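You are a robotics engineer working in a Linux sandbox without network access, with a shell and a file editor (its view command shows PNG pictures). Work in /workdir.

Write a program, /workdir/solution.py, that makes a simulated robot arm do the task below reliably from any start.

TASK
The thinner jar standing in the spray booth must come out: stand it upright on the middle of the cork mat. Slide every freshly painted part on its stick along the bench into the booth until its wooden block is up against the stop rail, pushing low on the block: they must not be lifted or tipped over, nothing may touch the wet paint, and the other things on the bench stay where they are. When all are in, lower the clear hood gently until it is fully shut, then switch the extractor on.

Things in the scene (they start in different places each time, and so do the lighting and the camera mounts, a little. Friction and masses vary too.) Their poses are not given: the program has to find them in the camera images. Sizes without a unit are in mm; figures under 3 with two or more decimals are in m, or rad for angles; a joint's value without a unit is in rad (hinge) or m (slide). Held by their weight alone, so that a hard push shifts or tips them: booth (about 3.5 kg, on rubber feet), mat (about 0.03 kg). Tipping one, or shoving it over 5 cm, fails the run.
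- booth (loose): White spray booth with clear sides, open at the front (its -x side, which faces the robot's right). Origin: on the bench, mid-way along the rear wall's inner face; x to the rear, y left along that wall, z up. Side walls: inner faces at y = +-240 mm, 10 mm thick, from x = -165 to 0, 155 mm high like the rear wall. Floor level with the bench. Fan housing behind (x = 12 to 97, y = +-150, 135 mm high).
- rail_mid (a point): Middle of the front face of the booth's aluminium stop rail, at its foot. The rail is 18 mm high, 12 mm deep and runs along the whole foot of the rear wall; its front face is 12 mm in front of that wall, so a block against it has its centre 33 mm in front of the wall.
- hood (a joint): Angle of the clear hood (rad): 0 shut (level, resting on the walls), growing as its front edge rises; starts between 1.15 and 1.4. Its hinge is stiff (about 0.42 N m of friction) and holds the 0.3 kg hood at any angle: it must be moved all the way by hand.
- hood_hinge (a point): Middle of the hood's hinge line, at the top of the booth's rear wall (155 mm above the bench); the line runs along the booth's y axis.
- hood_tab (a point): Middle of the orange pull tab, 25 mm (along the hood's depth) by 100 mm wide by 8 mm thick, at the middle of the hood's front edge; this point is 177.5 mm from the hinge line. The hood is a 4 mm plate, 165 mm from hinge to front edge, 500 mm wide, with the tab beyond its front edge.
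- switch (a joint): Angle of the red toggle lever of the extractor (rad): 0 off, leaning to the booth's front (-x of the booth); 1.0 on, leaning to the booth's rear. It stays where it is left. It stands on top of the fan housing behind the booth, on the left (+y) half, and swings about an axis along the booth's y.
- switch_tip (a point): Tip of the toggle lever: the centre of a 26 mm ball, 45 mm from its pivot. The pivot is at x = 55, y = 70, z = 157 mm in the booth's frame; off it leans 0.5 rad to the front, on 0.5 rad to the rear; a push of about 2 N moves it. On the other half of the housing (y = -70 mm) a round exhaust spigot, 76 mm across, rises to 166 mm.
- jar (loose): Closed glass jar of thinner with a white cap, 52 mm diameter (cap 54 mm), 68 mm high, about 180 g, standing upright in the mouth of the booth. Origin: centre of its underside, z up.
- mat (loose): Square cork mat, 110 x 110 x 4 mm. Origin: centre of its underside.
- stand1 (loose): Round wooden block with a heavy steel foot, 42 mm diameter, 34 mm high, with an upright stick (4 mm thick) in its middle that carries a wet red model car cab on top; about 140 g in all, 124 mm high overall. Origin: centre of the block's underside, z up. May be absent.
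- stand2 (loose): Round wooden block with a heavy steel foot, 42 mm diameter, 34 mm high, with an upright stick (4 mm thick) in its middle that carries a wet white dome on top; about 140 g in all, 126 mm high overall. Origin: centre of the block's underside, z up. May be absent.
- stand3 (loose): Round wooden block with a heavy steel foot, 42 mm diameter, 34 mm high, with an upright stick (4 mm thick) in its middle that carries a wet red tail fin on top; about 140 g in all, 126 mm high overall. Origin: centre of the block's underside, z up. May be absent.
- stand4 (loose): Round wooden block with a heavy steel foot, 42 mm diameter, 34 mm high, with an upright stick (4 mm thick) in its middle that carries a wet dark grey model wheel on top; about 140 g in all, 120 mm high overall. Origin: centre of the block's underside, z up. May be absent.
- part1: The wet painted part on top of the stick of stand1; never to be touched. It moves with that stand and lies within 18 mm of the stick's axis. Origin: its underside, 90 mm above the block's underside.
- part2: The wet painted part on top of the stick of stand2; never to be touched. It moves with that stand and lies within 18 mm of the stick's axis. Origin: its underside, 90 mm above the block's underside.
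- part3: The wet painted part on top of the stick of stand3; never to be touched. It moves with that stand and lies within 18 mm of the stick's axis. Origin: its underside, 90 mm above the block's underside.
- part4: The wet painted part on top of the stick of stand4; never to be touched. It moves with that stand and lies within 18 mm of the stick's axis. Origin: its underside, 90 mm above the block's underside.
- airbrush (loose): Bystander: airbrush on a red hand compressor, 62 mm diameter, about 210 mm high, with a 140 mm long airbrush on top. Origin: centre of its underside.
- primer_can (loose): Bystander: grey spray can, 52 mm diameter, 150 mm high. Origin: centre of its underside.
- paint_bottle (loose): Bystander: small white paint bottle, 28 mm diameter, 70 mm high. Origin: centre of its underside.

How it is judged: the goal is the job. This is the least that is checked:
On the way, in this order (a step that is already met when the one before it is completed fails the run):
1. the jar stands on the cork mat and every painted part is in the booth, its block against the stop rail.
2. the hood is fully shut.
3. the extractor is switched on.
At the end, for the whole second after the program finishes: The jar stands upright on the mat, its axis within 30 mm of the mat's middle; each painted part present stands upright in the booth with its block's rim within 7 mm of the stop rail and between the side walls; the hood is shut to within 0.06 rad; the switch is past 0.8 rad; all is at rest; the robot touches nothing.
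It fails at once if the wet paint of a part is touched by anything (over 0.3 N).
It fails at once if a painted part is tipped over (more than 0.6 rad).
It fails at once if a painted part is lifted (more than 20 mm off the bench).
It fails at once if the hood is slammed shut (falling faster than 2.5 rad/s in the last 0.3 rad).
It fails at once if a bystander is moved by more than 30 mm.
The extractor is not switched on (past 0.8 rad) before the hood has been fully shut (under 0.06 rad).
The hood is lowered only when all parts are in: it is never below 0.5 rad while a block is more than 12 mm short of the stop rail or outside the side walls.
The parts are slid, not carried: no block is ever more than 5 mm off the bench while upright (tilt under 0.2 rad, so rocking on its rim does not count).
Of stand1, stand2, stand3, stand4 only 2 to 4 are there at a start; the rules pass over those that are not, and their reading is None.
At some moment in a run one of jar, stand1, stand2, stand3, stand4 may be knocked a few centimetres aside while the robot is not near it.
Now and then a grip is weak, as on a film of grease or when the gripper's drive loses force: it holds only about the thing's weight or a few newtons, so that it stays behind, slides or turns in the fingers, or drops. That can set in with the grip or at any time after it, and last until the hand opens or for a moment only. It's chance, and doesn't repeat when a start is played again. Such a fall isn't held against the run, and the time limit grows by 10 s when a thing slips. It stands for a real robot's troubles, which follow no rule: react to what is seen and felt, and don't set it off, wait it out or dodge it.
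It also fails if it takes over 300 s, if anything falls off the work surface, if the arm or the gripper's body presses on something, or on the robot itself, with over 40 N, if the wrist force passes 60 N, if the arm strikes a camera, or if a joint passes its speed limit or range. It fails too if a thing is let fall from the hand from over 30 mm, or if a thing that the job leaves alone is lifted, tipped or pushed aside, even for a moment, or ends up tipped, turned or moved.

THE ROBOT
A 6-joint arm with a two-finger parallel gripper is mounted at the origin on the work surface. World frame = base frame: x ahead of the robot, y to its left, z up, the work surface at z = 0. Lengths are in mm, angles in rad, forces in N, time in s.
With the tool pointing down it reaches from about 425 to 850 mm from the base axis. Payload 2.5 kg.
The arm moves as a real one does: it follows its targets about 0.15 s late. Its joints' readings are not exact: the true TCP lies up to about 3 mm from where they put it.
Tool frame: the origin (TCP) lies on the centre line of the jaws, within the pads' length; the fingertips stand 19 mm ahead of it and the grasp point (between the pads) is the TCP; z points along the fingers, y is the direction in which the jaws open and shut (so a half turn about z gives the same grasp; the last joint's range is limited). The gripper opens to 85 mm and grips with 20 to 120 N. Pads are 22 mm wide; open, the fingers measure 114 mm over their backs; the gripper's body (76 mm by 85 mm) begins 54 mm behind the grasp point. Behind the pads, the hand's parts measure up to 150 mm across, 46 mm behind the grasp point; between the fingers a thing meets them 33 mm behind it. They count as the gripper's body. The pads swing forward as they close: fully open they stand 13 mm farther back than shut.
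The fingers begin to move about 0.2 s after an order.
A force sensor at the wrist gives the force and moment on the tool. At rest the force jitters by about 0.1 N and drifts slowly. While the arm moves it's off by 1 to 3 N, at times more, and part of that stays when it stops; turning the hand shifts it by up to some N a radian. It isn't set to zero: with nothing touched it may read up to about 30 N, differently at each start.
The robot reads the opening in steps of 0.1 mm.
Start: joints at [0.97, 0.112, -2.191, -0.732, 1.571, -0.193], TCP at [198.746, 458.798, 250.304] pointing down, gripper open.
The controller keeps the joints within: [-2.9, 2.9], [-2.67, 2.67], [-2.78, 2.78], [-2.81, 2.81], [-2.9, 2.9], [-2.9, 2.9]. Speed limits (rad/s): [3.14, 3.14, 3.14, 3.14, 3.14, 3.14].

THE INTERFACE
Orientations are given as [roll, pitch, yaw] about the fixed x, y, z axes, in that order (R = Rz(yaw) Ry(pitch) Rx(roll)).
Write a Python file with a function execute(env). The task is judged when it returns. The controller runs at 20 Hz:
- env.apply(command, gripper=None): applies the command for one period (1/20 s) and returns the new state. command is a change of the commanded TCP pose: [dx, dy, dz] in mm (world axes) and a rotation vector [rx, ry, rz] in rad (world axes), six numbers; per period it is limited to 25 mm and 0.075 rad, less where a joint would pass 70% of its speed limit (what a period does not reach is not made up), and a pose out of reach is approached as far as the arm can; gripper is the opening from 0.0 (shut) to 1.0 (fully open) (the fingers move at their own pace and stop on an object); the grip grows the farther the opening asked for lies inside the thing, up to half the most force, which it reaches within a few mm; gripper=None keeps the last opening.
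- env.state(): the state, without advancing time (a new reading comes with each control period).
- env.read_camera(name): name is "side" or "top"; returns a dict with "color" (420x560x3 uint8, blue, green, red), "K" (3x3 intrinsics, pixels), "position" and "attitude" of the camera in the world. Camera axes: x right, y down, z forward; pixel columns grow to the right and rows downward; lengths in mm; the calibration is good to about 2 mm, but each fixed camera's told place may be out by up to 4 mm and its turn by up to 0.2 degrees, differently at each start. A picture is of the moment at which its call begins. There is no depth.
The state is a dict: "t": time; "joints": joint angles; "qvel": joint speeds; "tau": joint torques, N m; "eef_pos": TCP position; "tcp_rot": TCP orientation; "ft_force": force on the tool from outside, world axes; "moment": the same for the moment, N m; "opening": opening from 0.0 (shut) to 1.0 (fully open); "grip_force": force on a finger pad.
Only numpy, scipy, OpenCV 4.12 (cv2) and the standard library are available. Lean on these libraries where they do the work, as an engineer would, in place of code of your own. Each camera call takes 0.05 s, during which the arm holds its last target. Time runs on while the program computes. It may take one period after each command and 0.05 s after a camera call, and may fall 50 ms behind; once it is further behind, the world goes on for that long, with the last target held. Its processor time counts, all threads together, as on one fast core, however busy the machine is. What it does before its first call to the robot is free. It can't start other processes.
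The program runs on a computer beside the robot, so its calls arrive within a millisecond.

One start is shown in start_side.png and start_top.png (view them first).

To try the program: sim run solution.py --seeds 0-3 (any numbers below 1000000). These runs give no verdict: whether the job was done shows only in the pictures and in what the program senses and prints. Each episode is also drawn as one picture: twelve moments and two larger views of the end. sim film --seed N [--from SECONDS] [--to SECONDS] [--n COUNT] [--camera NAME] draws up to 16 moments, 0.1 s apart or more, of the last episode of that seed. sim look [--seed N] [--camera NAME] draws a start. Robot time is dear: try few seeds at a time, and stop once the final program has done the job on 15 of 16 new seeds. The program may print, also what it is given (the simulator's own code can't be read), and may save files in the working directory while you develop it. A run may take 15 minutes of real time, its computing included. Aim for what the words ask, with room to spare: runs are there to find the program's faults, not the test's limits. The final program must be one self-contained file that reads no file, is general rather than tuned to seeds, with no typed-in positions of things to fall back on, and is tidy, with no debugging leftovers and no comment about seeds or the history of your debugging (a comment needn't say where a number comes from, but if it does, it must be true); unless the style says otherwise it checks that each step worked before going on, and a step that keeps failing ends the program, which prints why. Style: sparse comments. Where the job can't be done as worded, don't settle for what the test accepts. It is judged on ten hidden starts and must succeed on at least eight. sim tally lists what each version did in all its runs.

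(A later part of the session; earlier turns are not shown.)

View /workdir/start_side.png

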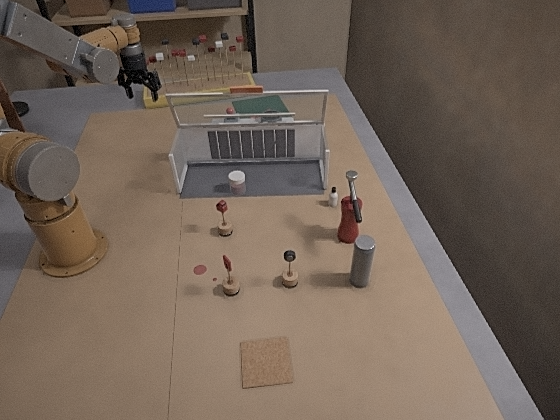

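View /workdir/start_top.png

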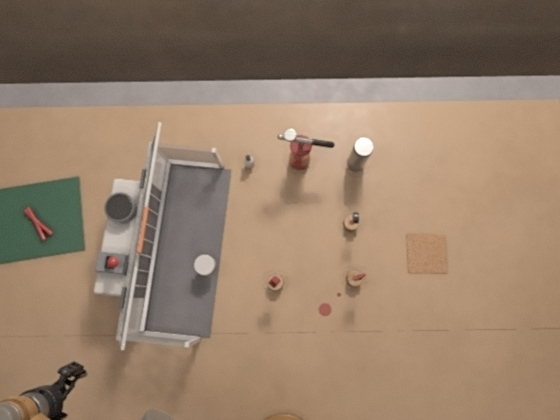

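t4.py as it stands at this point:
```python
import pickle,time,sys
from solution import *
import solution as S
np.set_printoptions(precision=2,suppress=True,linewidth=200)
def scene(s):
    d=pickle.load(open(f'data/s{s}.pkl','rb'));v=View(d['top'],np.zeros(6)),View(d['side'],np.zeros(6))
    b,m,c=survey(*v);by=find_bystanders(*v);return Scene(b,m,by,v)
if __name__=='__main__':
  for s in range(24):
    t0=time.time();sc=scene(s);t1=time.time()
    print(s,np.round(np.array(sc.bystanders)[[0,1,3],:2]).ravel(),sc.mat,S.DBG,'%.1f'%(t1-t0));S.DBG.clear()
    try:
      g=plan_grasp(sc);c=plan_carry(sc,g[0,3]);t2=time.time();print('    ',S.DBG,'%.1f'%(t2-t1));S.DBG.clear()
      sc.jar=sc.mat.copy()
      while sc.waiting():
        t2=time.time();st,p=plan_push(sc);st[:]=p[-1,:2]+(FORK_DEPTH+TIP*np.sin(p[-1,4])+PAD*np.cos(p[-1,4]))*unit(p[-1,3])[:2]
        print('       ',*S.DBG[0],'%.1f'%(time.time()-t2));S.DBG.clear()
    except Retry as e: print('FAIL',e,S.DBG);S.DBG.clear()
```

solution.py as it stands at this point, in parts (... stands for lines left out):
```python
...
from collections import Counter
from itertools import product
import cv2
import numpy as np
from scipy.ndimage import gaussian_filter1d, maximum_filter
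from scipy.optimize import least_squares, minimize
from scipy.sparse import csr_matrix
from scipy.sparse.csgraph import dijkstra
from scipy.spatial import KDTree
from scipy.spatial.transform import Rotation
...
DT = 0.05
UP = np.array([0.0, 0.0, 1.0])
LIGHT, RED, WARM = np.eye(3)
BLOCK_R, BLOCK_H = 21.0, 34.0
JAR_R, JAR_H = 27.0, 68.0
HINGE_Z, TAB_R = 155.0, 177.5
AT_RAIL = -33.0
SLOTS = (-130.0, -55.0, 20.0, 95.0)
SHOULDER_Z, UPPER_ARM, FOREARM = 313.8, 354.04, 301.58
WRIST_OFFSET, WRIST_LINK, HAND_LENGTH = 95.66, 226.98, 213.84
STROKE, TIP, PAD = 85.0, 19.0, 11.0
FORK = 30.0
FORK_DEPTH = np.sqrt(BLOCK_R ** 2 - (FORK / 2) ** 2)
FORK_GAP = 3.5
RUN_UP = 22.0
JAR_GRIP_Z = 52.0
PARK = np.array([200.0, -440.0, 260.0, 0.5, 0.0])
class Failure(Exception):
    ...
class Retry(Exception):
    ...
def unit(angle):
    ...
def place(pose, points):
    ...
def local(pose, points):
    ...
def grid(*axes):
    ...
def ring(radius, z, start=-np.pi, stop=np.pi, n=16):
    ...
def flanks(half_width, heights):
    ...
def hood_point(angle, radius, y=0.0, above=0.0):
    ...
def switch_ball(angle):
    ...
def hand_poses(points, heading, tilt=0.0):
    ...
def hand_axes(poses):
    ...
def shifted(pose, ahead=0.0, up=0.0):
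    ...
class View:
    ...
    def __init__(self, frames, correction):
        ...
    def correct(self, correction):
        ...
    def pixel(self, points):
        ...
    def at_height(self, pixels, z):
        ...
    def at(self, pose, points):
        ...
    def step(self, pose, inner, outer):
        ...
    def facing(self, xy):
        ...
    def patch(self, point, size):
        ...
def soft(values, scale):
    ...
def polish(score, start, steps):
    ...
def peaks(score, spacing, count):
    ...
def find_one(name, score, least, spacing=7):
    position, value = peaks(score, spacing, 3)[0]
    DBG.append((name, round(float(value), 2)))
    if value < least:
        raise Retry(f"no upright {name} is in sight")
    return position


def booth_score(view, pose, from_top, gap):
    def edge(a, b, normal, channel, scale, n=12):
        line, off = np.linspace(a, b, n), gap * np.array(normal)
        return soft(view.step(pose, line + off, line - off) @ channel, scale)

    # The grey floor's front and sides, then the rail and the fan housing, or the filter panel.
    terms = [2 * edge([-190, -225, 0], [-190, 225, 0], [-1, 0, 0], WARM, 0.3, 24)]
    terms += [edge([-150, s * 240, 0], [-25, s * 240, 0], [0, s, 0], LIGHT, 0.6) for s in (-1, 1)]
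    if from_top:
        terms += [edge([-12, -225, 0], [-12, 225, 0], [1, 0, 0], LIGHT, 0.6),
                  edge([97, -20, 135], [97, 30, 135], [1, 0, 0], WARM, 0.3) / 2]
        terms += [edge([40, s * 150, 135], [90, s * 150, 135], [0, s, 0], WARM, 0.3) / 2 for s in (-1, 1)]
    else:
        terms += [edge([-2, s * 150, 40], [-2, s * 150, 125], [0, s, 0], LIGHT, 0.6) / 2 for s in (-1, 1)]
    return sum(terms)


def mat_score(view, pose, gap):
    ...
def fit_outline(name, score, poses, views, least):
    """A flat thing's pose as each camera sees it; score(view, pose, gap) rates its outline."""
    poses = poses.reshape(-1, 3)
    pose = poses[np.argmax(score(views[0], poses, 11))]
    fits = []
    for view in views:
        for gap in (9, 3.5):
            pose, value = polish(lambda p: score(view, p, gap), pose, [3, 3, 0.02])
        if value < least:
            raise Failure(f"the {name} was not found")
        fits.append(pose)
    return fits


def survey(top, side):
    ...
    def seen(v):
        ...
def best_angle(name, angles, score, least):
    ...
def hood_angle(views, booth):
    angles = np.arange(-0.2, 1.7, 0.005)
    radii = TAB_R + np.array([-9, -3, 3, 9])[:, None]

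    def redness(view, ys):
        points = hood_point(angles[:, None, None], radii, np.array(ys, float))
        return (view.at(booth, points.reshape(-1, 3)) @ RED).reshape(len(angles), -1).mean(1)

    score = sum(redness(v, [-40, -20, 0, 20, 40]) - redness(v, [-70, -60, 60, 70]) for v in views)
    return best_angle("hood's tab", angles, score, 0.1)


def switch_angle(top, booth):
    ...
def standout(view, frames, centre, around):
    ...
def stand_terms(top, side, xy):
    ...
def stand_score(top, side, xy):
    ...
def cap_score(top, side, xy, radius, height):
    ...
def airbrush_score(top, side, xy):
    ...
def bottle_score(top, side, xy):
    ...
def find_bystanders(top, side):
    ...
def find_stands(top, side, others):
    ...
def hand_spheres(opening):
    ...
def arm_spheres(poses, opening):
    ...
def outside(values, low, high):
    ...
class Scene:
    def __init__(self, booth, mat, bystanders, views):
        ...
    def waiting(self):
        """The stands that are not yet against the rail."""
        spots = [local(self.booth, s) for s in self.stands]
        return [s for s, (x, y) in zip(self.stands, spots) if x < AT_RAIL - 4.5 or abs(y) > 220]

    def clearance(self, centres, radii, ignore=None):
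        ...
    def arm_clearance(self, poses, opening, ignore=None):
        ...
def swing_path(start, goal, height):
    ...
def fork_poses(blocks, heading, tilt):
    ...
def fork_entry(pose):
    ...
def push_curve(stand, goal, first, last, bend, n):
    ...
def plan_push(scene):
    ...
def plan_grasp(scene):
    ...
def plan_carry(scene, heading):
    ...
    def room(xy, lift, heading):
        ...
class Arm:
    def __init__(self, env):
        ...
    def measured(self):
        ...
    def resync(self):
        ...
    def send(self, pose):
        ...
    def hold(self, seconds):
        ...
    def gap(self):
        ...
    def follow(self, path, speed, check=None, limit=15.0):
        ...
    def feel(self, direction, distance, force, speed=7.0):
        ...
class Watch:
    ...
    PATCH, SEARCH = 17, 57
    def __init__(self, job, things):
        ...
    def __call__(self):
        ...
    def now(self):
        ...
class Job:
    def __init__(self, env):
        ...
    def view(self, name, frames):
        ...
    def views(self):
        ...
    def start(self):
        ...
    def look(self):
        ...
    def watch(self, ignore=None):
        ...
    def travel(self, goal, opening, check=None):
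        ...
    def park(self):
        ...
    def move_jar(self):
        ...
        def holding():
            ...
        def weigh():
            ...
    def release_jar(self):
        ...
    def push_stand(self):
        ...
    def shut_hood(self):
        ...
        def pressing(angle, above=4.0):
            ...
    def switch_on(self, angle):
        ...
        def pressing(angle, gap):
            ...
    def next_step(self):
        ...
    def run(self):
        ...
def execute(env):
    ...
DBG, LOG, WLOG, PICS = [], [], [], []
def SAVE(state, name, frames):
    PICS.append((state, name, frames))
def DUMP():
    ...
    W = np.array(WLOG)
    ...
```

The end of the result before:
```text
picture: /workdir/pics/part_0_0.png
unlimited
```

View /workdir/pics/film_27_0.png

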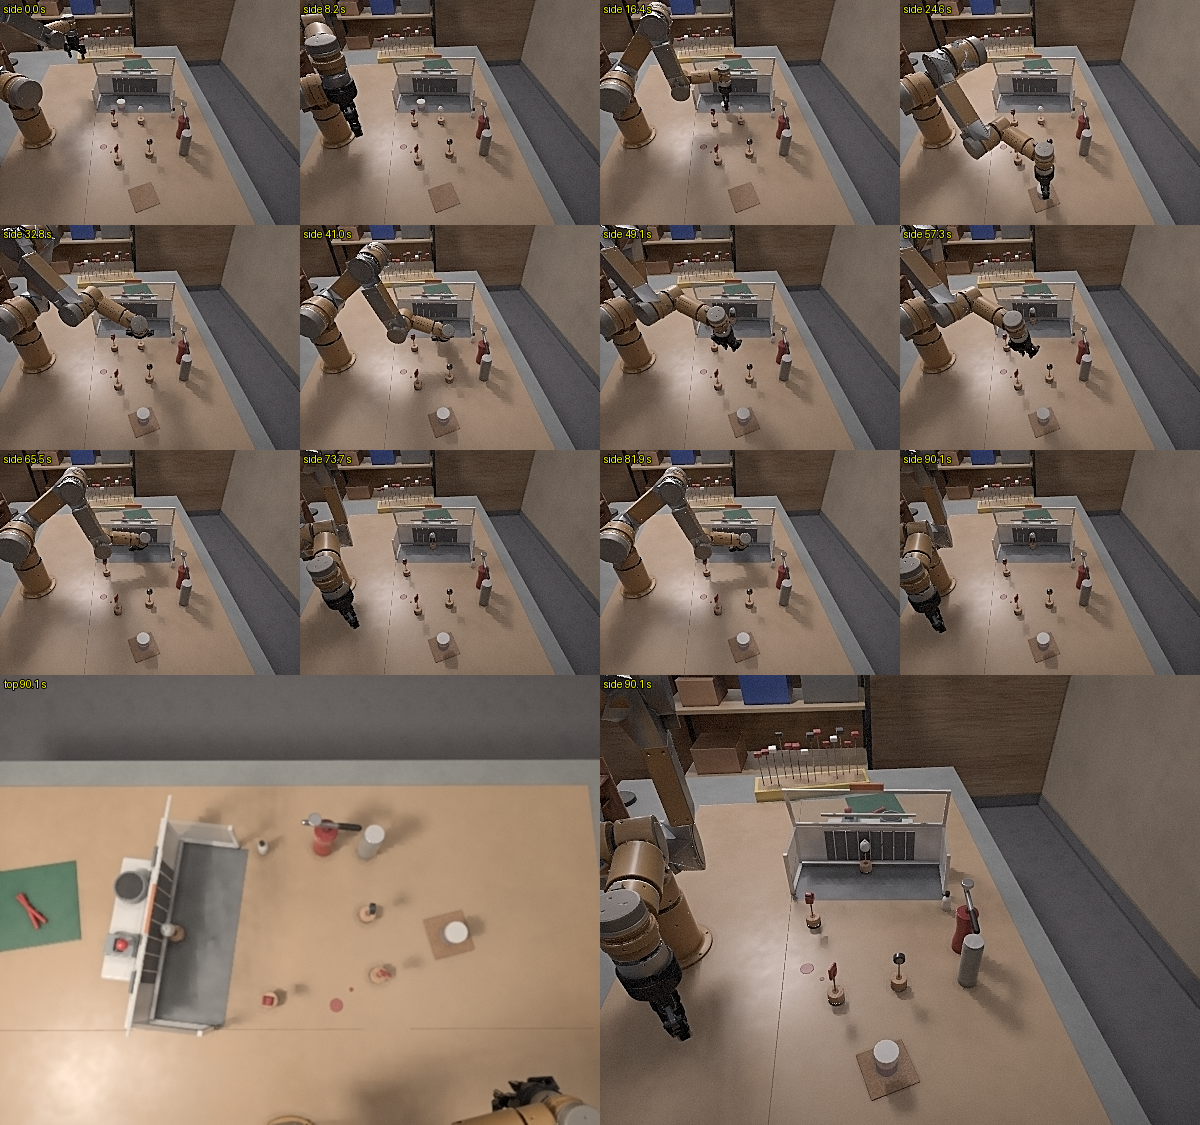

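```bash
cd /workdir; python3 - <<'E'
s=open('solution.py').read()
s=s.replace("x < AT_RAIL - 4.5","x < AT_RAIL - 9")
s=s.replace("    PICS.append((state, name, frames))","    if len(frames) > 1: PICS.append((state, name, [dict(frames[0], color=np.mean([f['color'] for f in frames], 0).round().astype(np.uint8))]))")
open('solution.py','w').write(s)
E
sim run solution.py --seeds 1
```

```text
seed 1: ran (131.56 s, 4.31 s of it while the program computed)
  peaks (forces smoothed over 0.04 s; joint_speed as a share of its limit): {'wrist_N': 13.17, 'joint_speed': 0.43}
  printed:
    look 5.0 hood 1.185 jar [ 83.9 611.9] [[-326.3, 154.1], [-558.0, 10.5], [-547.2, 189.2]] [('primer can', 0.48), ('airbrush', 0.73), 1.06, 1.02, 0.87, 0.26, 0.21, 0.19, ('jar', 0.76), 1.06, 1.03, 0.86, 0.25, 0.24, 0.22, 0.19]
    weight 2.54 gap 52.3 grip 63.0
    weight 2.35 gap 52.3 grip 63.0
    set down [ 509.10093818 -416.95473019   56.32703314    0.            0.        ]
    look 28.5 hood 1.185 jar [-0.8  2.6] [[-325.9, 154.5], [-558.0, 10.5], [-547.2, 189.0]] [('grasp', 42.0, np.float64(0.0)), ('carry', 14, 33.0, 520), ('travel', array([40., 29., 25., 40.])), ('travel', array([40, 40, 40, 40])), ('jar', 0.73), 1.06, 1.02, 0.86, 0.29, 0.24, 0.23, 0.21]
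    bench -1.9
    rail -4.7
    look 49.9 hood 1.186 jar [-1.   2.4] [[-36.9, 90.8], [-558.0, 10.4], [-504.9, 211.8]] [('push', array([441.,  27.]), 25.6, 95, array([-0.45,  0.25,  0.25,  0.72])), ('travel', array([40, 40, 40, 40])), ('travel', array([40, 40, 40, 40])), ('jar', 0.73), 1.06, 1.03, 0.85, 0.26, 0.25, 0.21]
    bench -1.9
    rail -4.0
    look 76.0 hood 1.185 jar [-0.8  2.6] [[-36.5, 91.0], [-558.0, 10.5], [-36.0, -124.3]] [('push', array([ 403., -157.]), 36.0, -130, array([-0.9 ,  0.  ,  0.25,  0.72])), ('travel', array([40, 40, 40, 40])), ('travel', array([-2., 20., 40., 40.])), ('jar', 0.73), 1.05, 1.02, 0.77, 0.26, 0.24, 0.22, 0.22]
    bench -1.9
    rail -4.1
    look 99.8 hood 1.184 jar [-0.6  2.7] [[-36.6, 91.0], [-39.9, -50.7], [-36.7, -126.6]] [('push', array([ 609., -188.]), 24.8, -55, array([-0.22,  0.  ,  0.25,  0.72])), ('travel', array([  40.,   40.,   40., -100.])), ('travel', array([34., 40., 40., 40.])), ('jar', 0.73), 1.06, 1.04, 0.77, 0.28, 0.24, 0.21]
    hood 2.7
    look 115.8 hood -0.067 jar [-0.7  2.6] [] [('travel', array([40, 40, 40, 40])), ('travel', array([40, 40, 40, 40])), ('jar', 0.73), 0.41, 0.41, 0.32, 0.26, 0.22, 0.22]
    switch angle -0.07
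    switch -6.0
    look 129.5 hood -0.068 jar [-1.   2.8] [] [('travel', array([40, 40, 40, 40])), ('travel', array([40, 40, 40, 40])), ('jar', 0.73), 0.43, 0.41, 0.33, 0.27, 0.23, 0.22, 0.21]
    switch angle 0.89
    Done: jar on the mat, parts at the rail, hood shut, extractor on.
    data/run_1277281.pkl []
    watch 273 min 0.91 maxdiff 0.0
seed 1 drawn, picture: /workdir/pics/film_28_1.png
1 run
```

```bash
cd /workdir; mv data/run_1277281.pkl data/r1.pkl; cat > t7.py <<'E'
from t4 import *
def loadrun(n):
    LOG,W,P=pickle.load(open(n,'rb'))
    v=View(P[0][2],np.zeros(6)),View(P[1][2],np.zeros(6));b,m,c=survey(*v)
    looks=[(View(P[i][2],c[0]),View(P[i+1][2],c[1])) for i in range(0,len(P),2)]
    return LOG,W,b,m,looks
def crop(v,p,w,h,k):
    u=v.pixel(np.array(p,float));I=cv2.resize(cv2.getRectSubPix(v.told['color'],(w,h),tuple(u)),None,fx=k,fy=k,interpolation=cv2.INTER_CUBIC)
    def dots(P,col=(0,255,0)):
        for q in v.pixel(P): cv2.circle(I,tuple(np.round((q-u)*k+np.array([w,h])*k/2-.5).astype(int)),1,col,-1)
    return I,dots
if __name__=='__main__':
  LOG,W,b,m,looks=loadrun(sys.argv[1]);cols=[]
  for L in (looks[-3],looks[-1]):
    r=[]
    for v in L:
        I,dots=crop(v,place(b,[-40,0,80]),150,150,6)
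        dots(place(b,np.linspace([-12,-240,0],[-12,240,0],30)),(255,0,0))
        for s in find_stands(*looks[-3],[]): 
            x,y=local(b,s);dots(place(b,ring(21,34)+[-33,y,0]));dots(place(b,ring(21,0,2,4.3,6)+[-33,y,0]))
        if L is looks[-1]:
            dots(place(b,np.array([[-r,y,z] for r in(165,190) for y in(-50,50) for z in(151,159)])),(0,255,255));dots(place(b,switch_ball(1.0)+ring(13,0)),(0,255,255))
        r.append(I)
    cols.append(np.vstack(r))
  cv2.imwrite('t.png',np.hstack(cols))
E
python3 t7.py data/r1.pkl
```

View /workdir/t.png

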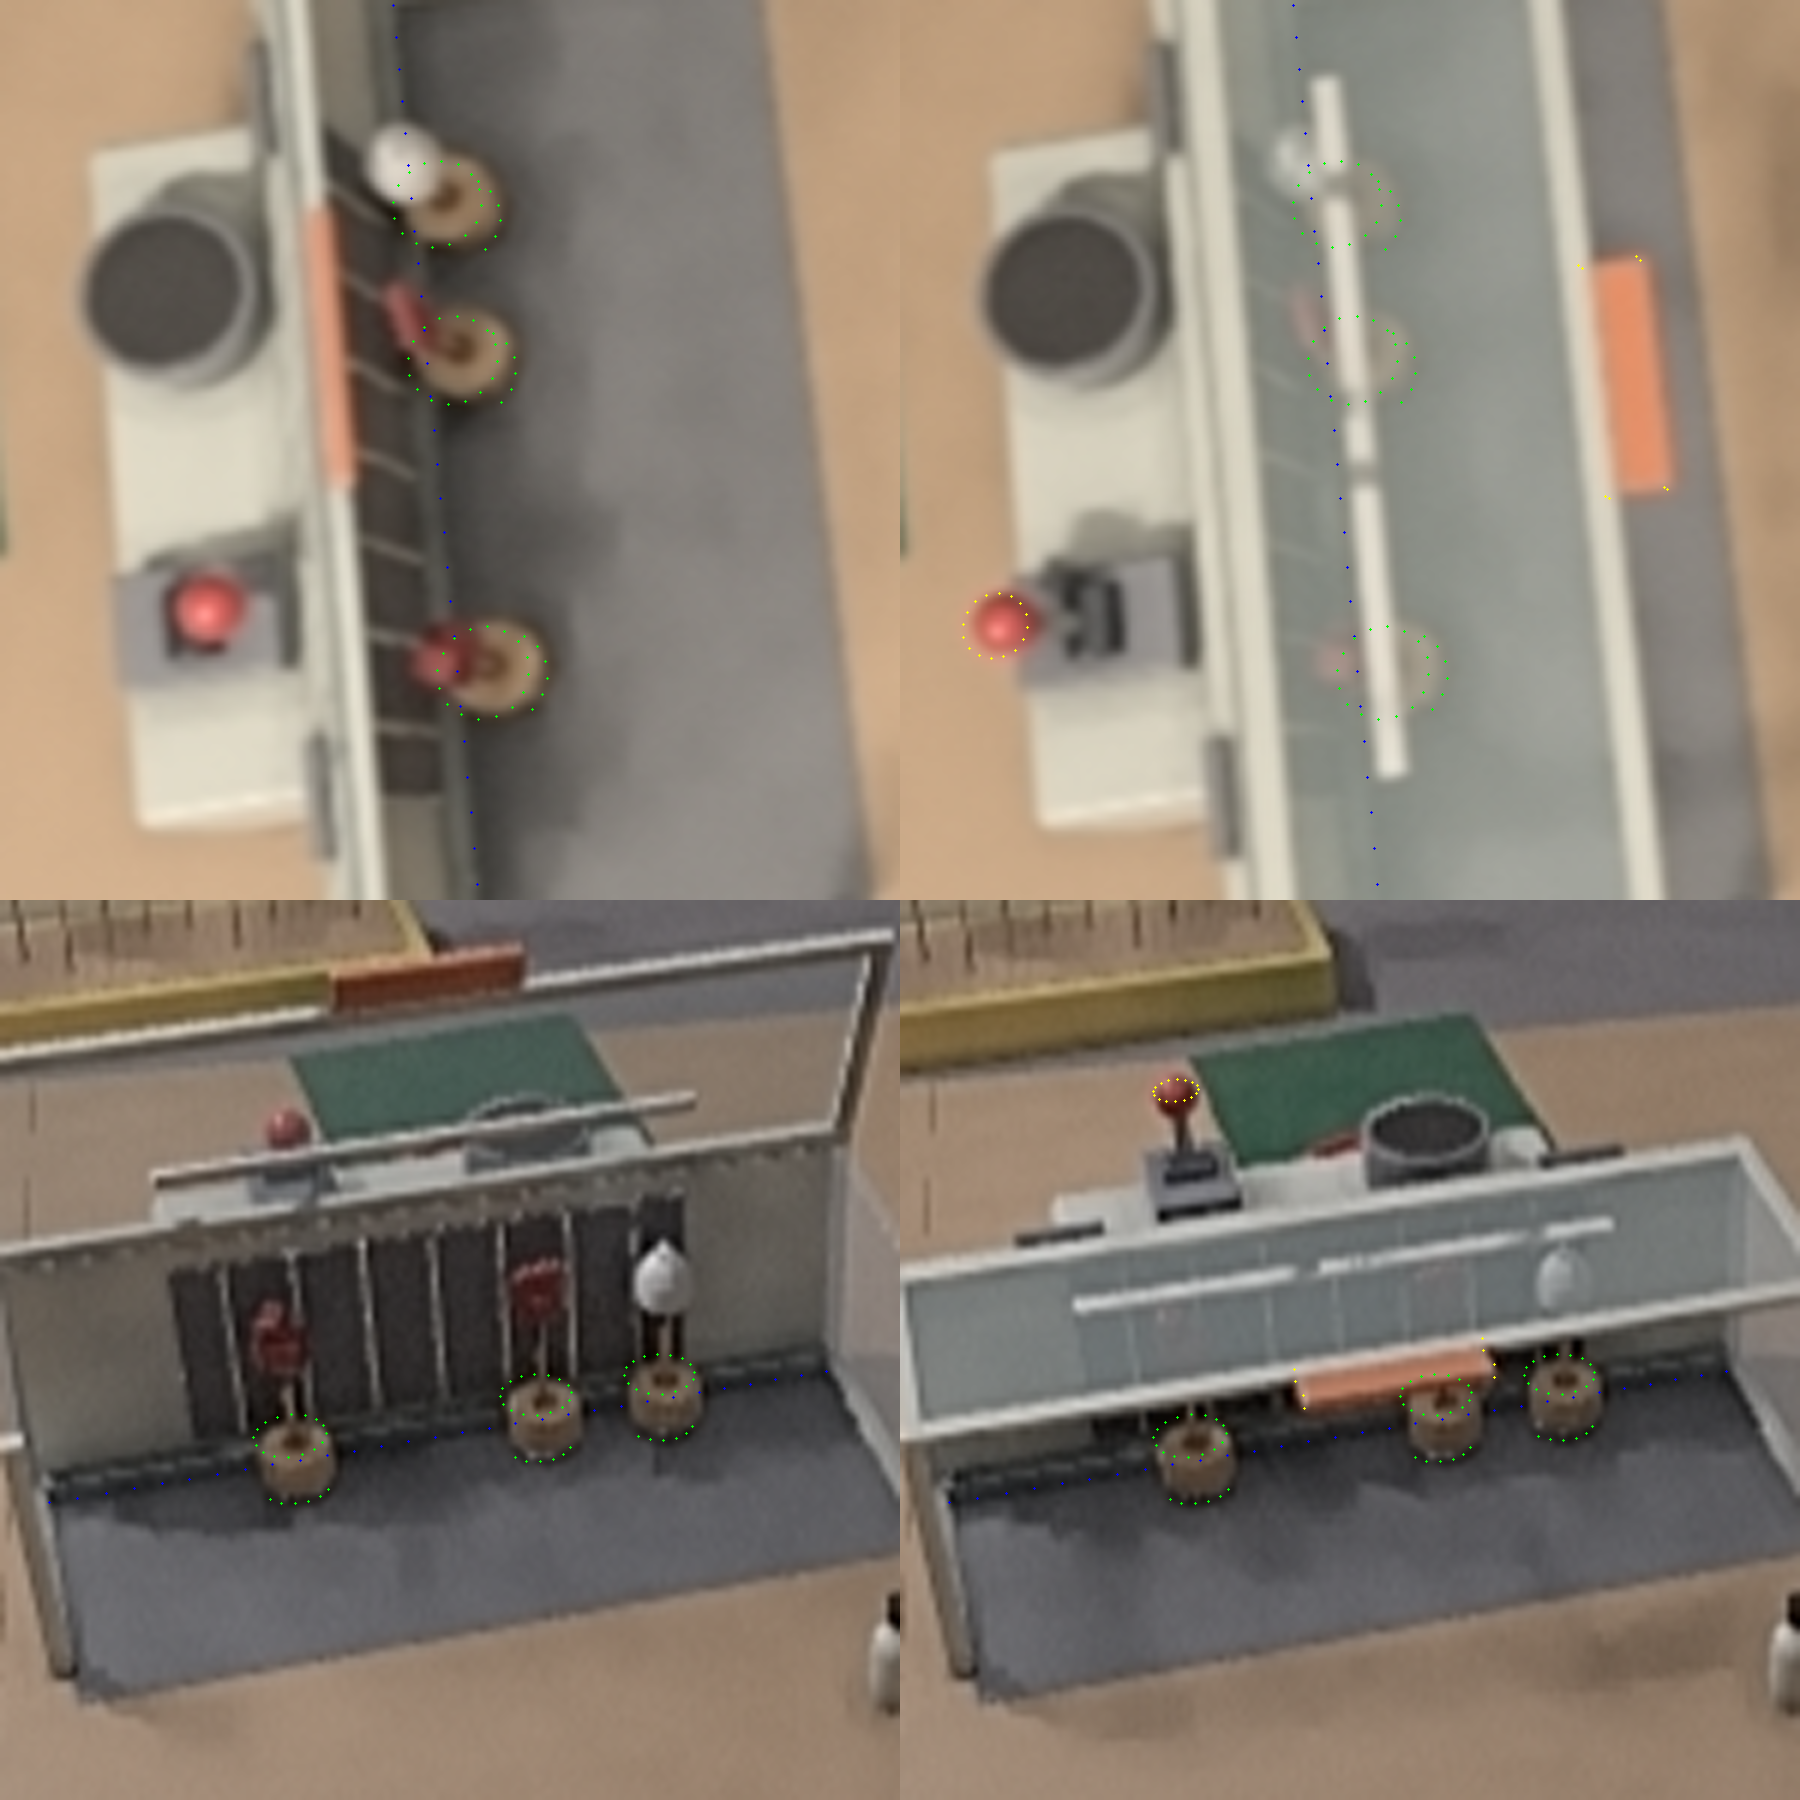

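```bash
cd /workdir; cat > t8.py <<'E'
from t7 import *
LOG,W,b,m,looks=loadrun(sys.argv[1])
def terms(top,side,xy):
    A,B=top.facing(xy),side.facing(xy)
    return np.array([soft(top.step(A,ring(18,34,-2.2,2.2),ring(24,34,-2.2,2.2))@LIGHT,.5),
     soft(top.step(A,ring(12,34,-2.2,2.2),ring(2,34,-2.2,2.2))@LIGHT,.5),
     soft(side.step(B,ring(17,34,1.3,2*np.pi-1.3),ring(25,34,1.3,2*np.pi-1.3))@(LIGHT+WARM),1),
     soft(side.step(B,flanks(18,[15,22,29]),flanks(24,[15,22,29]))@(LIGHT+WARM),1),
     soft(side.step(B,ring(21,12,-1,1),ring(21,4,-1,1))@(LIGHT+WARM),1)])
for s in find_stands(*looks[-3],[]):
    print(np.array(local(b,s)),[np.round(local(b,polish(lambda p:terms(*looks[-3],p)@w,s,[2,2])[0]),1).tolist() for w in ([1,0,0,0,0],[0,1,0,0,0],[0,0,1,1,0],[0,0,0,1,1],[1,1,1,1,1])])
F=np.array([l[0]['ft_force'] for l in LOG]);T=np.array([l[0]['t'] for l in LOG]);P=np.array([l[0]['eef_pos'] for l in LOG]);C=np.array([l[1] for l in LOG])
img=np.full((900,2000,3),255,np.uint8)
for k,col in enumerate([(0,0,255),(0,160,0),(255,0,0)]):
    cv2.polylines(img,[np.c_[T*2000/T[-1],150+300*k-(F[:,k]-F[100,k])*14].astype(np.int32)],False,col)
    for d in(-5,0,5):cv2.line(img,(0,150+300*k+14*d),(2000,150+300*k+14*d),(200,200,200))
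for t in range(0,int(T[-1]),10):cv2.putText(img,str(t),(int(t*2000/T[-1]),890),0,.5,(0,0,0))
cv2.imwrite('t.png',img)
E
python3 t8.py data/r1.pkl
```

View /workdir/t.png

```text
[-38.81  96.85] [[-39.4, 95.6], [-40.0, 94.6], [-42.7, 95.3], [-38.6, 95.2], [-39.8, 95.3]]
[-40.26 -50.5 ] [[-39.2, -53.1], [-37.2, -54.0], [-40.0, -53.2], [-40.2, -53.1], [-39.5, -53.3]]
[ -36.66 -126.69] [[-38.6, -128.0], [-37.8, -128.1], [-42.1, -127.2], [-37.4, -128.5], [-38.3, -128.4]]
```

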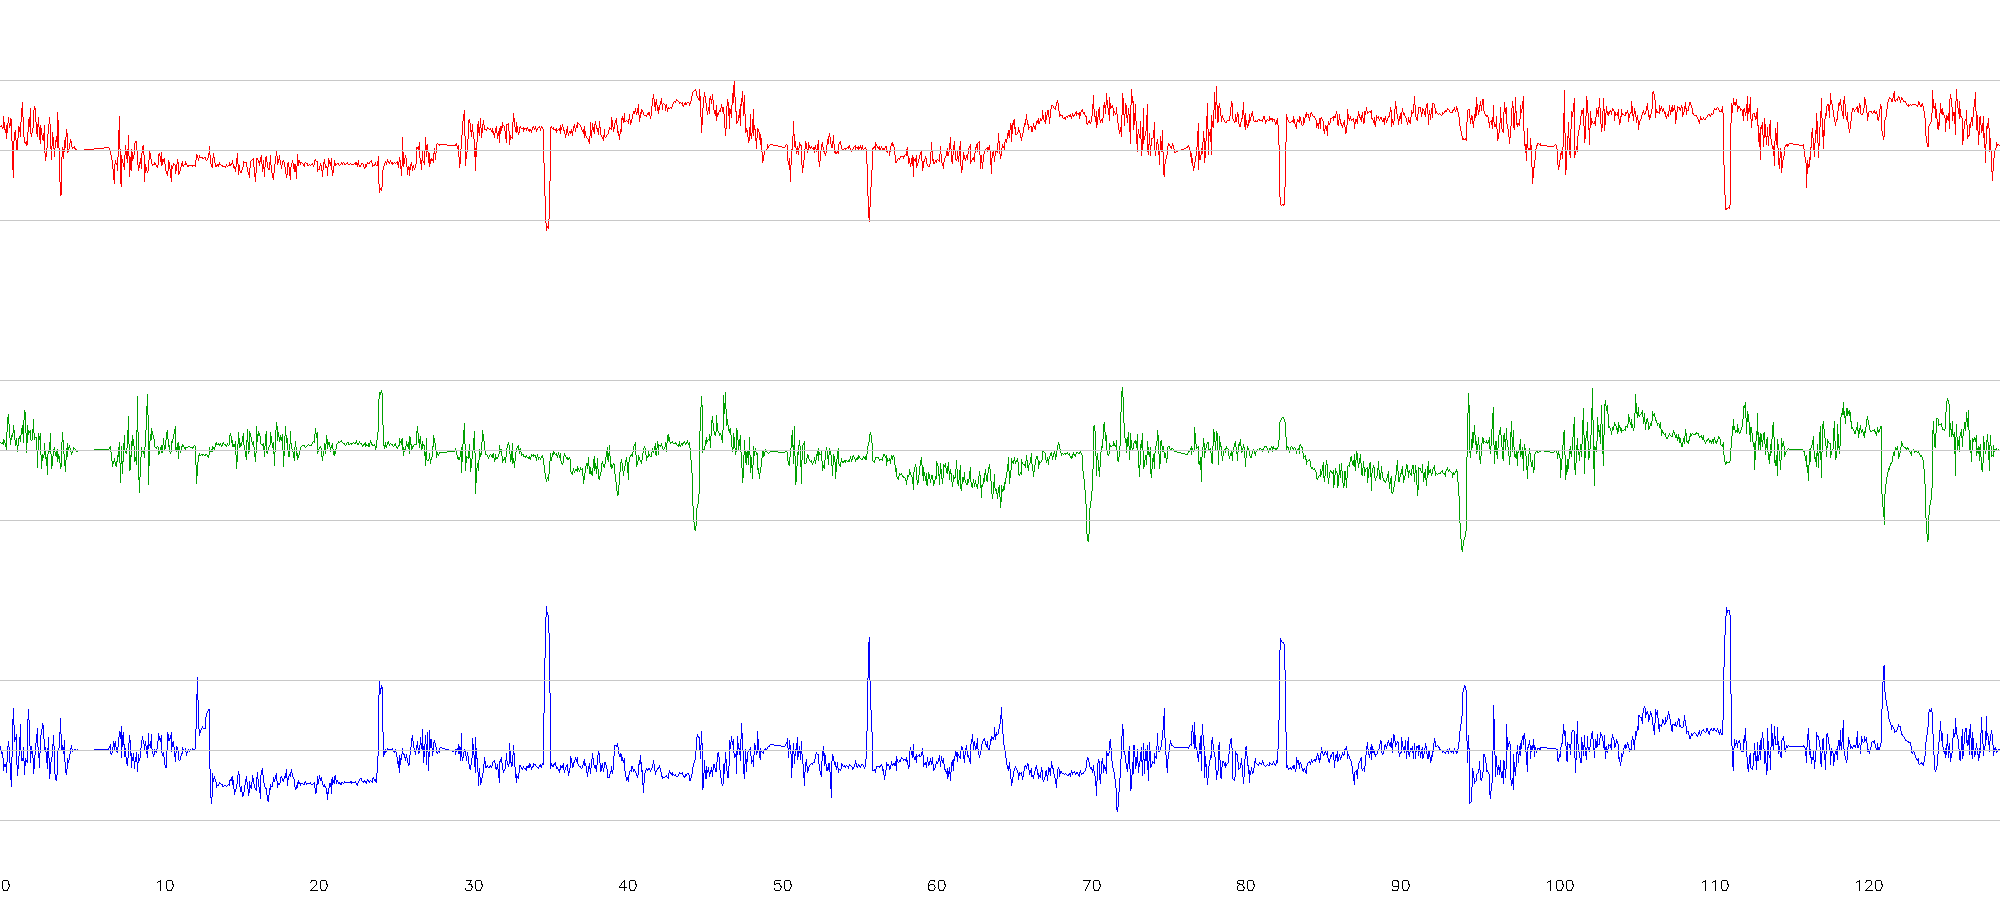

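```bash
cd /workdir; cat > t9.py <<'E'
from t4 import *
xs=np.arange(-15,15.1,1.)
prof={}
for s in range(24):
    d=pickle.load(open(f'data/s{s}.pkl','rb'));v=View(d['top'],np.zeros(6)),View(d['side'],np.zeros(6));b,m,c=survey(*v)
    def P(name,vw,x,ys,z,ch,axis=0):
        pts=np.array([[x+dx,y,z] if axis==0 else [x,y,z+dx] for dx in xs for y in ys],float)
        prof.setdefault(name,[]).append(np.exp(vw.at(b,pts)@ch).reshape(len(xs),-1).mean(1))
    P('top floor -190 warm',v[0],-190,range(-200,200,20),0,WARM)
    P('top floor -190 light',v[0],-190,range(-200,200,20),0,LIGHT)
    P('side floor -190 warm',v[1],-190,range(-200,200,20),0,WARM)
    P('top rail z0 -12',v[0],-12,range(-200,200,20),0,LIGHT)
    P('top rail z18 -6',v[0],-6,range(-140,140,20),18,LIGHT)
    P('side rail z18 -6',v[1],-6,range(-140,140,20),18,LIGHT)
    P('side rail z0 -12',v[1],-12,range(-140,140,20),0,LIGHT)
    P('top housing 97',v[0],97,range(-20,30,10),135,WARM)
    P('top housing 97 l',v[0],97,range(105,145,10),135,LIGHT)
    P('top post -160',v[0],-160,[-245,245],155,LIGHT)
    P('top ball 33.4+13',v[0],33.4+13,[70],196.5,RED)
    P('top ball 33.4-13',v[0],33.4-13,[70],196.5,RED)
print(xs.astype(int))
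for k,p in prof.items():
    p=np.mean(p,0);print(k,'\n',np.round((p-p.min())/np.ptp(p)*99).astype(int))
E
python3 t9.py
```

```text
[-15 -14 -13 -12 -11 -10  -9  -8  -7  -6  -5  -4  -3  -2  -1   0   1   2   3   4   5   6   7   8   9  10  11  12  13  14  15]
top floor -190 warm 
 [99 97 95 92 89 85 81 76 72 67 62 57 52 47 41 35 28 23 18 14 10  7  5  4  3  2  1  1  0  0  0]
top floor -190 light 
 [99 99 99 99 99 98 96 92 85 75 62 46 30 16  7  2  0  1  3  6 10 13 16 19 23 25 28 30 32 34 35]
side floor -190 warm 
 [99 95 92 88 84 80 76 73 70 66 63 60 56 51 46 41 36 32 28 24 20 17 14 11  9  7  5  3  2  1  0]
top rail z0 -12 
 [24 22 21 19 18 16 14 11  8  5  2  0  1  7 17 33 50 67 83 93 98 99 97 92 85 77 68 57 47 38 33]
top rail z18 -6 
 [ 0  1  6 17 32 50 67 83 94 99 99 96 92 85 77 67 57 46 37 30 26 23 22 21 21 22 23 24 25 26 28]
side rail z18 -6 
 [78 91 99 99 97 91 85 77 69 60 51 44 38 35 34 34 34 33 28 22 16 10  5  2  0  0  0  0  0  1  2]
side rail z0 -12 
 [56 54 53 51 49 46 41 36 31 26 21 16 13 10  8  6  4  3  2  1  0  0  1  4 10 19 32 48 66 83 99]
top housing 97 
 [ 0  1  2  4  7 11 16 22 30 40 51 61 70 78 83 88 91 93 95 97 98 98 99 99 99 99 99 99 99 99 99]
top housing 97 l 
 [97 99 99 98 95 89 79 66 52 36 22 12  5  1  0  0  0  1  2  2  3  4  4  5  6  7  7  8  8  9  9]
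top post -160 
 [ 0  2  5 11 22 35 51 67 81 91 97 99 98 95 88 78 64 49 34 23 15 11  9  9 10 10 11 11 11 11 11]
top ball 33.4+13 
 [99 99 98 99 99 99 98 96 93 88 83 77 71 68 63 57 47 36 24 15  9  5  3  2  1  0  0  0  0  0  0]
top ball 33.4-13 
 [ 0  0  1  1  3  4  7 10 14 19 25 33 42 53 65 76 85 93 97 99 99 98 97 95 94 93 93 93 92 93 93]
```

```bash
cd /workdir; python3 - <<'E'
s=open('solution.py').read()
s=s.replace("""[edge([-12, -225, 0], [-12, 225, 0], [1, 0, 0], LIGHT, 0.6),
""","""[edge([-12, -225, 18], [-12, 225, 18], [1, 0, 0], LIGHT, 0.6),
""")
s=s.replace("radii = TAB_R + np.array([-9, -3, 3, 9])[:, None]","radii = TAB_R + np.array([-6, -1, 4, 9])[:, None]")
open('solution.py','w').write(s)
E
python3 t9.py | grep -A1 -E "^\[|floor|post|housing 97 l|z18|ball"; python3 t8.py data/r1.pkl; python3 - <<'E'
from t7 import *
LOG,W,b,m,looks=loadrun('data/r1.pkl')
for L in looks: print([round(hood_angle(v,b),3) for v in (L,L[:1],L[1:])],switch_angle(L[0],b))
E
```

```text
[-15 -14 -13 -12 -11 -10  -9  -8  -7  -6  -5  -4  -3  -2  -1   0   1   2   3   4   5   6   7   8   9  10  11  12  13  14  15]
top floor -190 warm 
 [99 98 98 97 95 94 91 89 85 82 77 73 68 64 59 54 50 44 38 32 26 21 16 12  9  6  4  3  1  1  0]
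top floor -190 light 
 [99 99 98 98 98 98 99 99 98 97 95 90 82 72 59 43 27 15  7  2  0  0  3  5  9 12 15 18 21 24 27]
side floor -190 warm 
 [99 96 92 88 84 81 77 73 70 67 64 61 57 53 48 43 38 34 30 25 22 18 15 12  9  7  5  4  2  1  0]
--
top rail z18 -6 
 [12  8  5  2  0  1  6 16 31 49 67 83 94 99 99 96 91 84 75 66 55 45 36 30 25 23 21 21 21 22 23]
side rail z18 -6 
 [76 90 98 99 97 91 84 76 68 58 49 41 36 32 31 32 32 30 26 20 14  8  4  2  0  0  0  0  0  1  3]
--
top housing 97 l 
 [93 94 95 96 97 99 99 98 95 89 80 67 52 37 23 12  5  2  0  0  0  1  1  2  3  4  4  5  6  6  7]
top post -160 
 [ 0  0  1  1  2  4  7 14 24 38 54 69 82 92 97 99 98 94 88 78 65 50 36 25 18 14 12 12 12 13 13]
top ball 33.4+13 
 [99 97 95 94 94 93 93 94 95 95 95 93 90 85 80 74 69 65 62 56 46 35 24 15  9  5  3  1  1  0  0]
top ball 33.4-13 
 [ 0  0  0  0  0  0  1  1  3  4  7 10 14 18 25 32 42 53 65 76 85 92 97 99 99 98 97 95 93 92 91]
[-38.58  96.62] [[-35.5, 95.4], [-36.2, 94.6], [-42.5, 95.4], [-38.7, 95.1], [-36.9, 94.8]]
[-38.92 -50.6 ] [[-35.4, -52.8], [-33.5, -54.1], [-40.3, -52.8], [-40.1, -52.8], [-37.1, -53.1]]
[ -37.07 -126.08] [[-34.7, -128.1], [-33.8, -128.2], [-42.0, -126.6], [-37.3, -128.0], [-36.2, -128.3]]
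[np.float64(1.195), np.float64(1.204), np.float64(1.181)] 0.011523637266267239
[np.float64(1.196), np.float64(1.205), np.float64(1.181)] 0.012433836905285794
[np.float64(1.195), np.float64(1.205), np.float64(1.181)] 0.01202716766955763
[np.float64(1.195), np.float64(1.204), np.float64(1.181)] 0.012167189902529595
[np.float64(1.195), np.float64(1.204), np.float64(1.181)] 0.012076898997197091
[np.float64(1.194), np.float64(1.203), np.float64(1.18)] 0.01225014035905221
[np.float64(-0.05), np.float64(-0.002), np.float64(-0.074)] 0.010465776892429985
[np.float64(-0.056), np.float64(-0.001), np.float64(-0.075)] 1.0178555914107654
```

```bash
cd /workdir; python3 - <<'E'
s=open('t9.py').read()
a=s.index("    P('top floor");b=s.index("print(xs")
s=s[:a]+"""    P('side floor light',v[1],-190,range(-220,200,20),0,LIGHT)
    P('side filter top z135',v[1],-2,[-131,-94,-56,-19,19,56,94,131],135,LIGHT,2)
    P('side filter bot z28',v[1],-2,[-131,131],28,LIGHT,2)
    P('side post top x',v[1],-160,[-245,245],155,LIGHT)
    P('top floor light',v[0],-190,range(-220,200,20),0,LIGHT)
"""+s[b:]+"""
for k in ('side floor light','side filter top z135'):
  G=np.diff(np.log(prof[k]),axis=1);print(k,xs[abs(G).argmax(1)]+.5,np.round(G[range(24),abs(G).argmax(1)],2))
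"""
open('t9.py','w').write(s)
E
python3 t9.py
```

```text
[-15 -14 -13 -12 -11 -10  -9  -8  -7  -6  -5  -4  -3  -2  -1   0   1   2   3   4   5   6   7   8   9  10  11  12  13  14  15]
side floor light 
 [96 97 98 99 99 98 94 87 77 63 49 36 25 16 10  6  3  1  0  0  1  3  4  5  6  7  8  9 10 11 12]
side filter top z135 
 [ 9  9  8  8  7  6  4  3  1  0  1  4 10 21 33 47 61 72 80 86 90 93 94 95 96 97 98 99 97 91 84]
side filter bot z28 
 [99 96 93 89 79 65 48 32 19  9  3  1  0  1  4  7 10 13 16 18 21 22 24 25 25 26 26 26 27 27 26]
side post top x 
 [ 8 23 40 59 73 84 92 97 99 97 90 81 71 59 48 37 27 19 12  7  4  2  1  0  0  0  1  2  2  3  3]
top floor light 
 [99 99 99 98 98 99 99 99 98 97 95 90 82 72 59 43 27 15  7  2  0  0  2  5  8 11 14 17 20 23 25]
side floor light [-7.5 -7.5 -6.5 -5.5 -4.5 -5.5 -4.5 -4.5 -4.5 -5.5 -6.5 -5.5 -2.5 -4.5  1.5 -4.5 -1.5 -5.5 -3.5 -2.5 -5.5 -9.5 -6.5 -5.5] [-0.04 -0.05 -0.05 -0.05 -0.04 -0.04 -0.04 -0.05 -0.02 -0.04 -0.04 -0.04 -0.04 -0.03 -0.04 -0.04 -0.03 -0.05 -0.04 -0.05 -0.05 -0.04 -0.04 -0.03]
side filter top z135 [-2.5 -2.5  1.5 -2.5 -1.5 -0.5 -2.5 -2.5  1.5 -1.5 -2.5  2.5 -0.5 -0.5  5.5  0.5  0.5 -1.5 -0.5  0.5 -0.5 -4.5 -0.5 -1.5] [0.21 0.09 0.16 0.12 0.09 0.15 0.13 0.09 0.07 0.15 0.12 0.08 0.1  0.2  0.1  0.12 0.09 0.17 0.12 0.08 0.13 0.15 0.12 0.11]
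```

```bash
cd /workdir; python3 - <<'E'
s=open('solution.py').read()
s=s.replace("""    terms = [2 * edge([-190, -225, 0], [-190, 225, 0], [-1, 0, 0], WARM, 0.3, 24)]
""","""    # Colour is blurred more than brightness, so it serves only for the coarse fit.
    terms = [2 * edge([-190, -225, 0], [-190, 225, 0], [-1, 0, 0], WARM if gap > 5 else LIGHT, 0.3, 24)]
""")
s=s.replace("""LIGHT, 0.6) / 2 for s in (-1, 1)]
    return""","""LIGHT, 0.6) / 2 for s in (-1, 1)]
        terms += [edge([-2, -140, 138], [-2, 140, 138], [0, 0, 1], LIGHT, 0.6)]
    return""")
s=s.replace("""        if value < least:
            raise Failure(f"the {name} was""","""        DBG.append((name, round(float(value), 2)))
        if value < least:
            raise Failure(f"the {name} was""")
open('solution.py','w').write(s)
E
python3 t9.py;python3 t8.py data/r1.pkl; python3 - <<'E'
from t7 import *
LOG,W,b,m,looks=loadrun('data/r1.pkl')
for L in looks[-3:]: print([round(hood_angle(v,b),3) for v in (L,L[:1],L[1:])],switch_angle(L[0],b))
E
OMP_NUM_THREADS=1 python3 t4.py | grep -E "^[0-9F]" | sed 's/.*\[(.booth/booth/' | tr -d "()'" | cut -c1-250
```

```text
[-15 -14 -13 -12 -11 -10  -9  -8  -7  -6  -5  -4  -3  -2  -1   0   1   2   3   4   5   6   7   8   9  10  11  12  13  14  15]
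side floor light 
 [91 91 92 93 94 95 96 97 98 99 98 96 89 79 66 51 37 25 15  8  4  1  0  0  1  3  4  7  8 10 11]
side filter top z135 
 [11 11 11 10 10 10 10 10  9  8  7  5  3  1  0  2  8 18 32 48 62 76 86 91 95 97 98 99 98 98 99]
side filter bot z28 
 [99 91 85 79 74 70 69 66 60 52 40 27 17  9  3  0  0  1  3  6  9 11 14 15 17 18 19 20 20 20 21]
side post top x 
 [ 1  0  1  4 10 18 27 39 53 66 77 89 96 99 99 96 91 85 76 66 57 48 40 34 30 27 25 23 22 23 23]
top floor light 
 [99 99 98 98 98 98 98 99 99 98 97 94 88 80 68 53 36 20  9  3  0  0  3  7 10 13 17 20 23 25 27]
side floor light [-1.5 -1.5  0.5 -0.5  0.5  0.5  0.5  0.5 -0.5 -0.5 -0.5  1.5  0.5 -0.5 -0.5 -0.5  2.5  0.5  1.5  1.5 -0.5 -0.5  0.5 -0.5] [-0.04 -0.05 -0.05 -0.04 -0.05 -0.04 -0.04 -0.05 -0.02 -0.04 -0.04 -0.04 -0.04 -0.03 -0.04 -0.04 -0.03 -0.05 -0.04 -0.05 -0.04 -0.04 -0.05 -0.03]
side filter top z135 [2.5 1.5 5.5 2.5 3.5 4.5 2.5 2.5 4.5 3.5 3.5 6.5 3.5 3.5 2.5 4.5 4.5 3.5 3.5 3.5 3.5 2.5 5.5 2.5] [0.22 0.1  0.15 0.12 0.09 0.15 0.13 0.09 0.07 0.14 0.12 0.08 0.11 0.18 0.11 0.11 0.1  0.17 0.13 0.09 0.13 0.15 0.11 0.11]
[-32.22  96.16] [[-34.9, 95.4], [-35.5, 94.5], [-35.5, 94.8], [-32.0, 94.5], [-33.8, 95.0]]
[-34.09 -51.4 ] [[-34.5, -52.9], [-32.6, -54.1], [-33.5, -54.1], [-34.0, -54.0], [-33.7, -53.9]]
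[ -30.47 -127.67] [[-33.9, -128.1], [-33.0, -128.1], [-35.3, -128.3], [-31.0, -129.5], [-32.9, -129.0]]
[np.float64(1.207), np.float64(1.205), np.float64(1.207)] 0.02376055916864162
[np.float64(-0.028), np.float64(0.003), np.float64(-0.049)] 0.021991053607821002
[np.float64(-0.036), np.float64(0.004), np.float64(-0.049)] 1.03607194169192
booth, 3.8, booth, 4.2, mat, 0.68, mat, 0.46, primer can, 0.63, airbrush, 0.66, 1.17, 1.07, 0.75, 0.75, 0.28, 0.25, 0.24, 0.23, 0.21, jar, 0.82, 1.17, 1.07, 0.75, 0.75, 0.28, 0.25, 0.24, 0.23, 0.21] 1.4
booth, 3.39, booth, 4.04, mat, 0.61, mat, 0.55, primer can, 0.49, airbrush, 0.73, 1.1, 1.03, 0.88, 0.28, 0.24, 0.2, 0.19, 0.16, jar, 0.77, 1.1, 1.03, 0.88, 0.28, 0.24, 0.2, 0.19, 0.16] 1.4
booth, 4.17, booth, 4.11, mat, 0.6, mat, 0.74, primer can, 0.67, airbrush, 0.74, 1.19, 1.1, 0.8, 0.77, 0.28, 0.22, jar, 0.85, 1.19, 1.1, 0.8, 0.77, 0.28, 0.22] 1.4
booth, 3.32, booth, 4.16, mat, 0.73, mat, 0.84, primer can, 0.66, airbrush, 0.74, 1.23, 1.18, 0.95, 0.28, 0.21, 0.21, 0.21, 0.19, jar, 0.78, 1.23, 1.18, 0.95, 0.28, 0.21, 0.21, 0.21, 0.19] 1.3
booth, 4.11, booth, 4.37, mat, 0.68, mat, 0.44, primer can, 0.58, airbrush, 0.73, 1.05, 0.9, 0.74, 0.22, 0.19, 0.18, 0.18, jar, 0.79, 1.05, 0.9, 0.74, 0.22, 0.19, 0.18, 0.18] 1.5
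booth, 3.66, booth, 3.96, mat, 0.52, mat, 0.79, primer can, 0.62, airbrush, 0.73, 1.03, 1.0, 0.71, 0.69, 0.27, 0.22, 0.22, 0.21, jar, 0.85, 1.03, 1.0, 0.71, 0.69, 0.27, 0.22, 0.22, 0.21] 1.6
booth, 3.53, booth, 4.39, mat, 0.57, mat, 0.73, primer can, 0.66, airbrush, 0.63, 0.98, 0.83, 0.74, 0.24, 0.21, 0.21, 0.19, jar, 0.68, 0.98, 0.83, 0.74, 0.24, 0.21, 0.21, 0.19] 1.4
booth, 3.83, booth, 4.29, mat, 0.56, mat, 0.71, primer can, 0.71, airbrush, 0.64, 1.14, 0.95, 0.36, 0.28, 0.22, 0.18, jar, 0.8, 1.14, 0.95, 0.36, 0.28, 0.22, 0.18] 1.5
booth, 3.47, booth, 3.17, mat, 0.54, mat, 0.54, primer can, 0.68, airbrush, 0.65, 0.82, 0.75, 0.66, 0.25, 0.22, 0.17, jar, 0.66, 0.82, 0.75, 0.66, 0.25, 0.22, 0.17] 1.4
booth, 3.53, booth, 3.4, mat, 0.49, mat, 0.65, primer can, 0.58, airbrush, 0.71, 0.91, 0.66, 0.65, 0.33, 0.19, 0.16, 0.16, jar, 0.84, 0.91, 0.66, 0.65, 0.33, 0.19, 0.16, 0.16] 1.5
booth, 3.27, booth, 3.26, mat, 0.46, mat, 0.52, primer can, 0.68, airbrush, 0.68, 0.79, 0.7, 0.38, 0.21, 0.2, 0.2, jar, 0.81, 0.79, 0.7, 0.38, 0.21, 0.2] 1.4
booth, 3.9, booth, 3.44, mat, 0.67, mat, 0.68, primer can, 0.67, airbrush, 0.62, 1.03, 0.97, 0.62, 0.25, 0.2, 0.2, 0.18, jar, 0.79, 1.03, 0.97, 0.62, 0.25, 0.2, 0.2, 0.18] 1.5
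booth, 3.76, booth, 4.46, mat, 0.81, mat, 0.61, primer can, 0.7, airbrush, 0.77, 0.97, 0.91, 0.84, 0.62, 0.22, 0.21, 0.21, 0.19, 0.18, jar, 0.8, 0.97, 0.91, 0.84, 0.62, 0.22, 0.21, 0.21, 0.19, 0.18] 1.4
booth, 3.04, booth, 3.53, mat, 0.56, mat, 0.85, primer can, 0.71, airbrush, 0.7, 0.94, 0.82, 0.79, 0.63, 0.21, 0.19, 0.19, jar, 0.79, 0.94, 0.82, 0.79, 0.63, 0.21, 0.19, 0.19] 1.5
booth, 3.94, booth, 4.37, mat, 0.6, mat, 0.73, primer can, 0.69, airbrush, 0.8, 0.96, 0.91, 0.69, 0.69, 0.25, 0.25, 0.2, 0.2, jar, 0.78, 0.96, 0.91, 0.69, 0.69, 0.25, 0.25, 0.2, 0.2] 1.5
booth, 3.66, booth, 4.36, mat, 0.72, mat, 0.75, primer can, 0.66, airbrush, 0.58, 0.97, 0.7, 0.21, 0.2, 0.19, 0.19, 0.18, jar, 0.76, 0.97, 0.7, 0.21, 0.2, 0.19, 0.19, 0.18] 1.5
booth, 3.28, booth, 3.48, mat, 0.7, mat, 0.68, primer can, 0.4, airbrush, 0.72, 1.06, 1.0, 0.85, 0.68, 0.23, 0.22, 0.19, 0.18, jar, 0.76, 1.06, 1.0, 0.85, 0.68, 0.23, 0.22, 0.19, 0.18] 1.5
booth, 3.22, booth, 4.15, mat, 0.48, mat, 0.83, primer can, 0.63, airbrush, 0.65, 0.89, 0.73, 0.23, 0.18, 0.17, jar, 0.79, 0.89, 0.73, 0.23, 0.18, 0.17] 1.5
booth, 3.4, booth, 3.91, mat, 0.68, mat, 0.79, primer can, 0.73, airbrush, 0.66, 0.87, 0.83, 0.22, 0.22, 0.22, 0.21, 0.2, 0.18, jar, 0.73, 0.87, 0.83, 0.22, 0.22, 0.22, 0.21, 0.2, 0.18] 1.5
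booth, 3.44, booth, 4.15, mat, 0.81, mat, 0.63, primer can, 0.65, airbrush, 0.73, 1.09, 0.78, 0.22, 0.21, 0.2, 0.19, 0.19, 0.18, 0.17, jar, 0.83, 1.09, 0.78, 0.22, 0.21, 0.2, 0.19, 0.19, 0.18, 0.17] 1.4
booth, 4.09, booth, 4.42, mat, 0.59, mat, 0.76, primer can, 0.62, airbrush, 0.71, 0.82, 0.67, 0.23, 0.2, 0.19, 0.18, 0.14, jar, 0.8, 0.82, 0.67, 0.23, 0.2, 0.19, 0.18, 0.14] 1.4
booth, 2.86, booth, 4.36, mat, 0.63, mat, 0.72, primer can, 0.6, airbrush, 0.62, 0.95, 0.95, 0.34, 0.22, 0.21, 0.2, 0.19, 0.18, jar, 0.81, 0.95, 0.95, 0.34, 0.22, 0.21, 0.19, 0.18] 1.5
booth, 3.88, booth, 4.2, mat, 0.62, mat, 0.71, primer can, 0.73, airbrush, 0.6, 0.87, 0.8, 0.68, 0.53, 0.27, 0.25, 0.18, 0.16, jar, 0.84, 0.87, 0.8, 0.68, 0.53, 0.27, 0.25, 0.18, 0.16] 1.5
booth, 3.67, booth, 3.93, mat, 0.52, mat, 0.67, primer can, 0.72, airbrush, 0.77, 1.04, 0.71, 0.27, 0.24, 0.19, 0.18, jar, 0.77, 1.04, 0.71, 0.27, 0.24, 0.19, 0.18] 1.4
```

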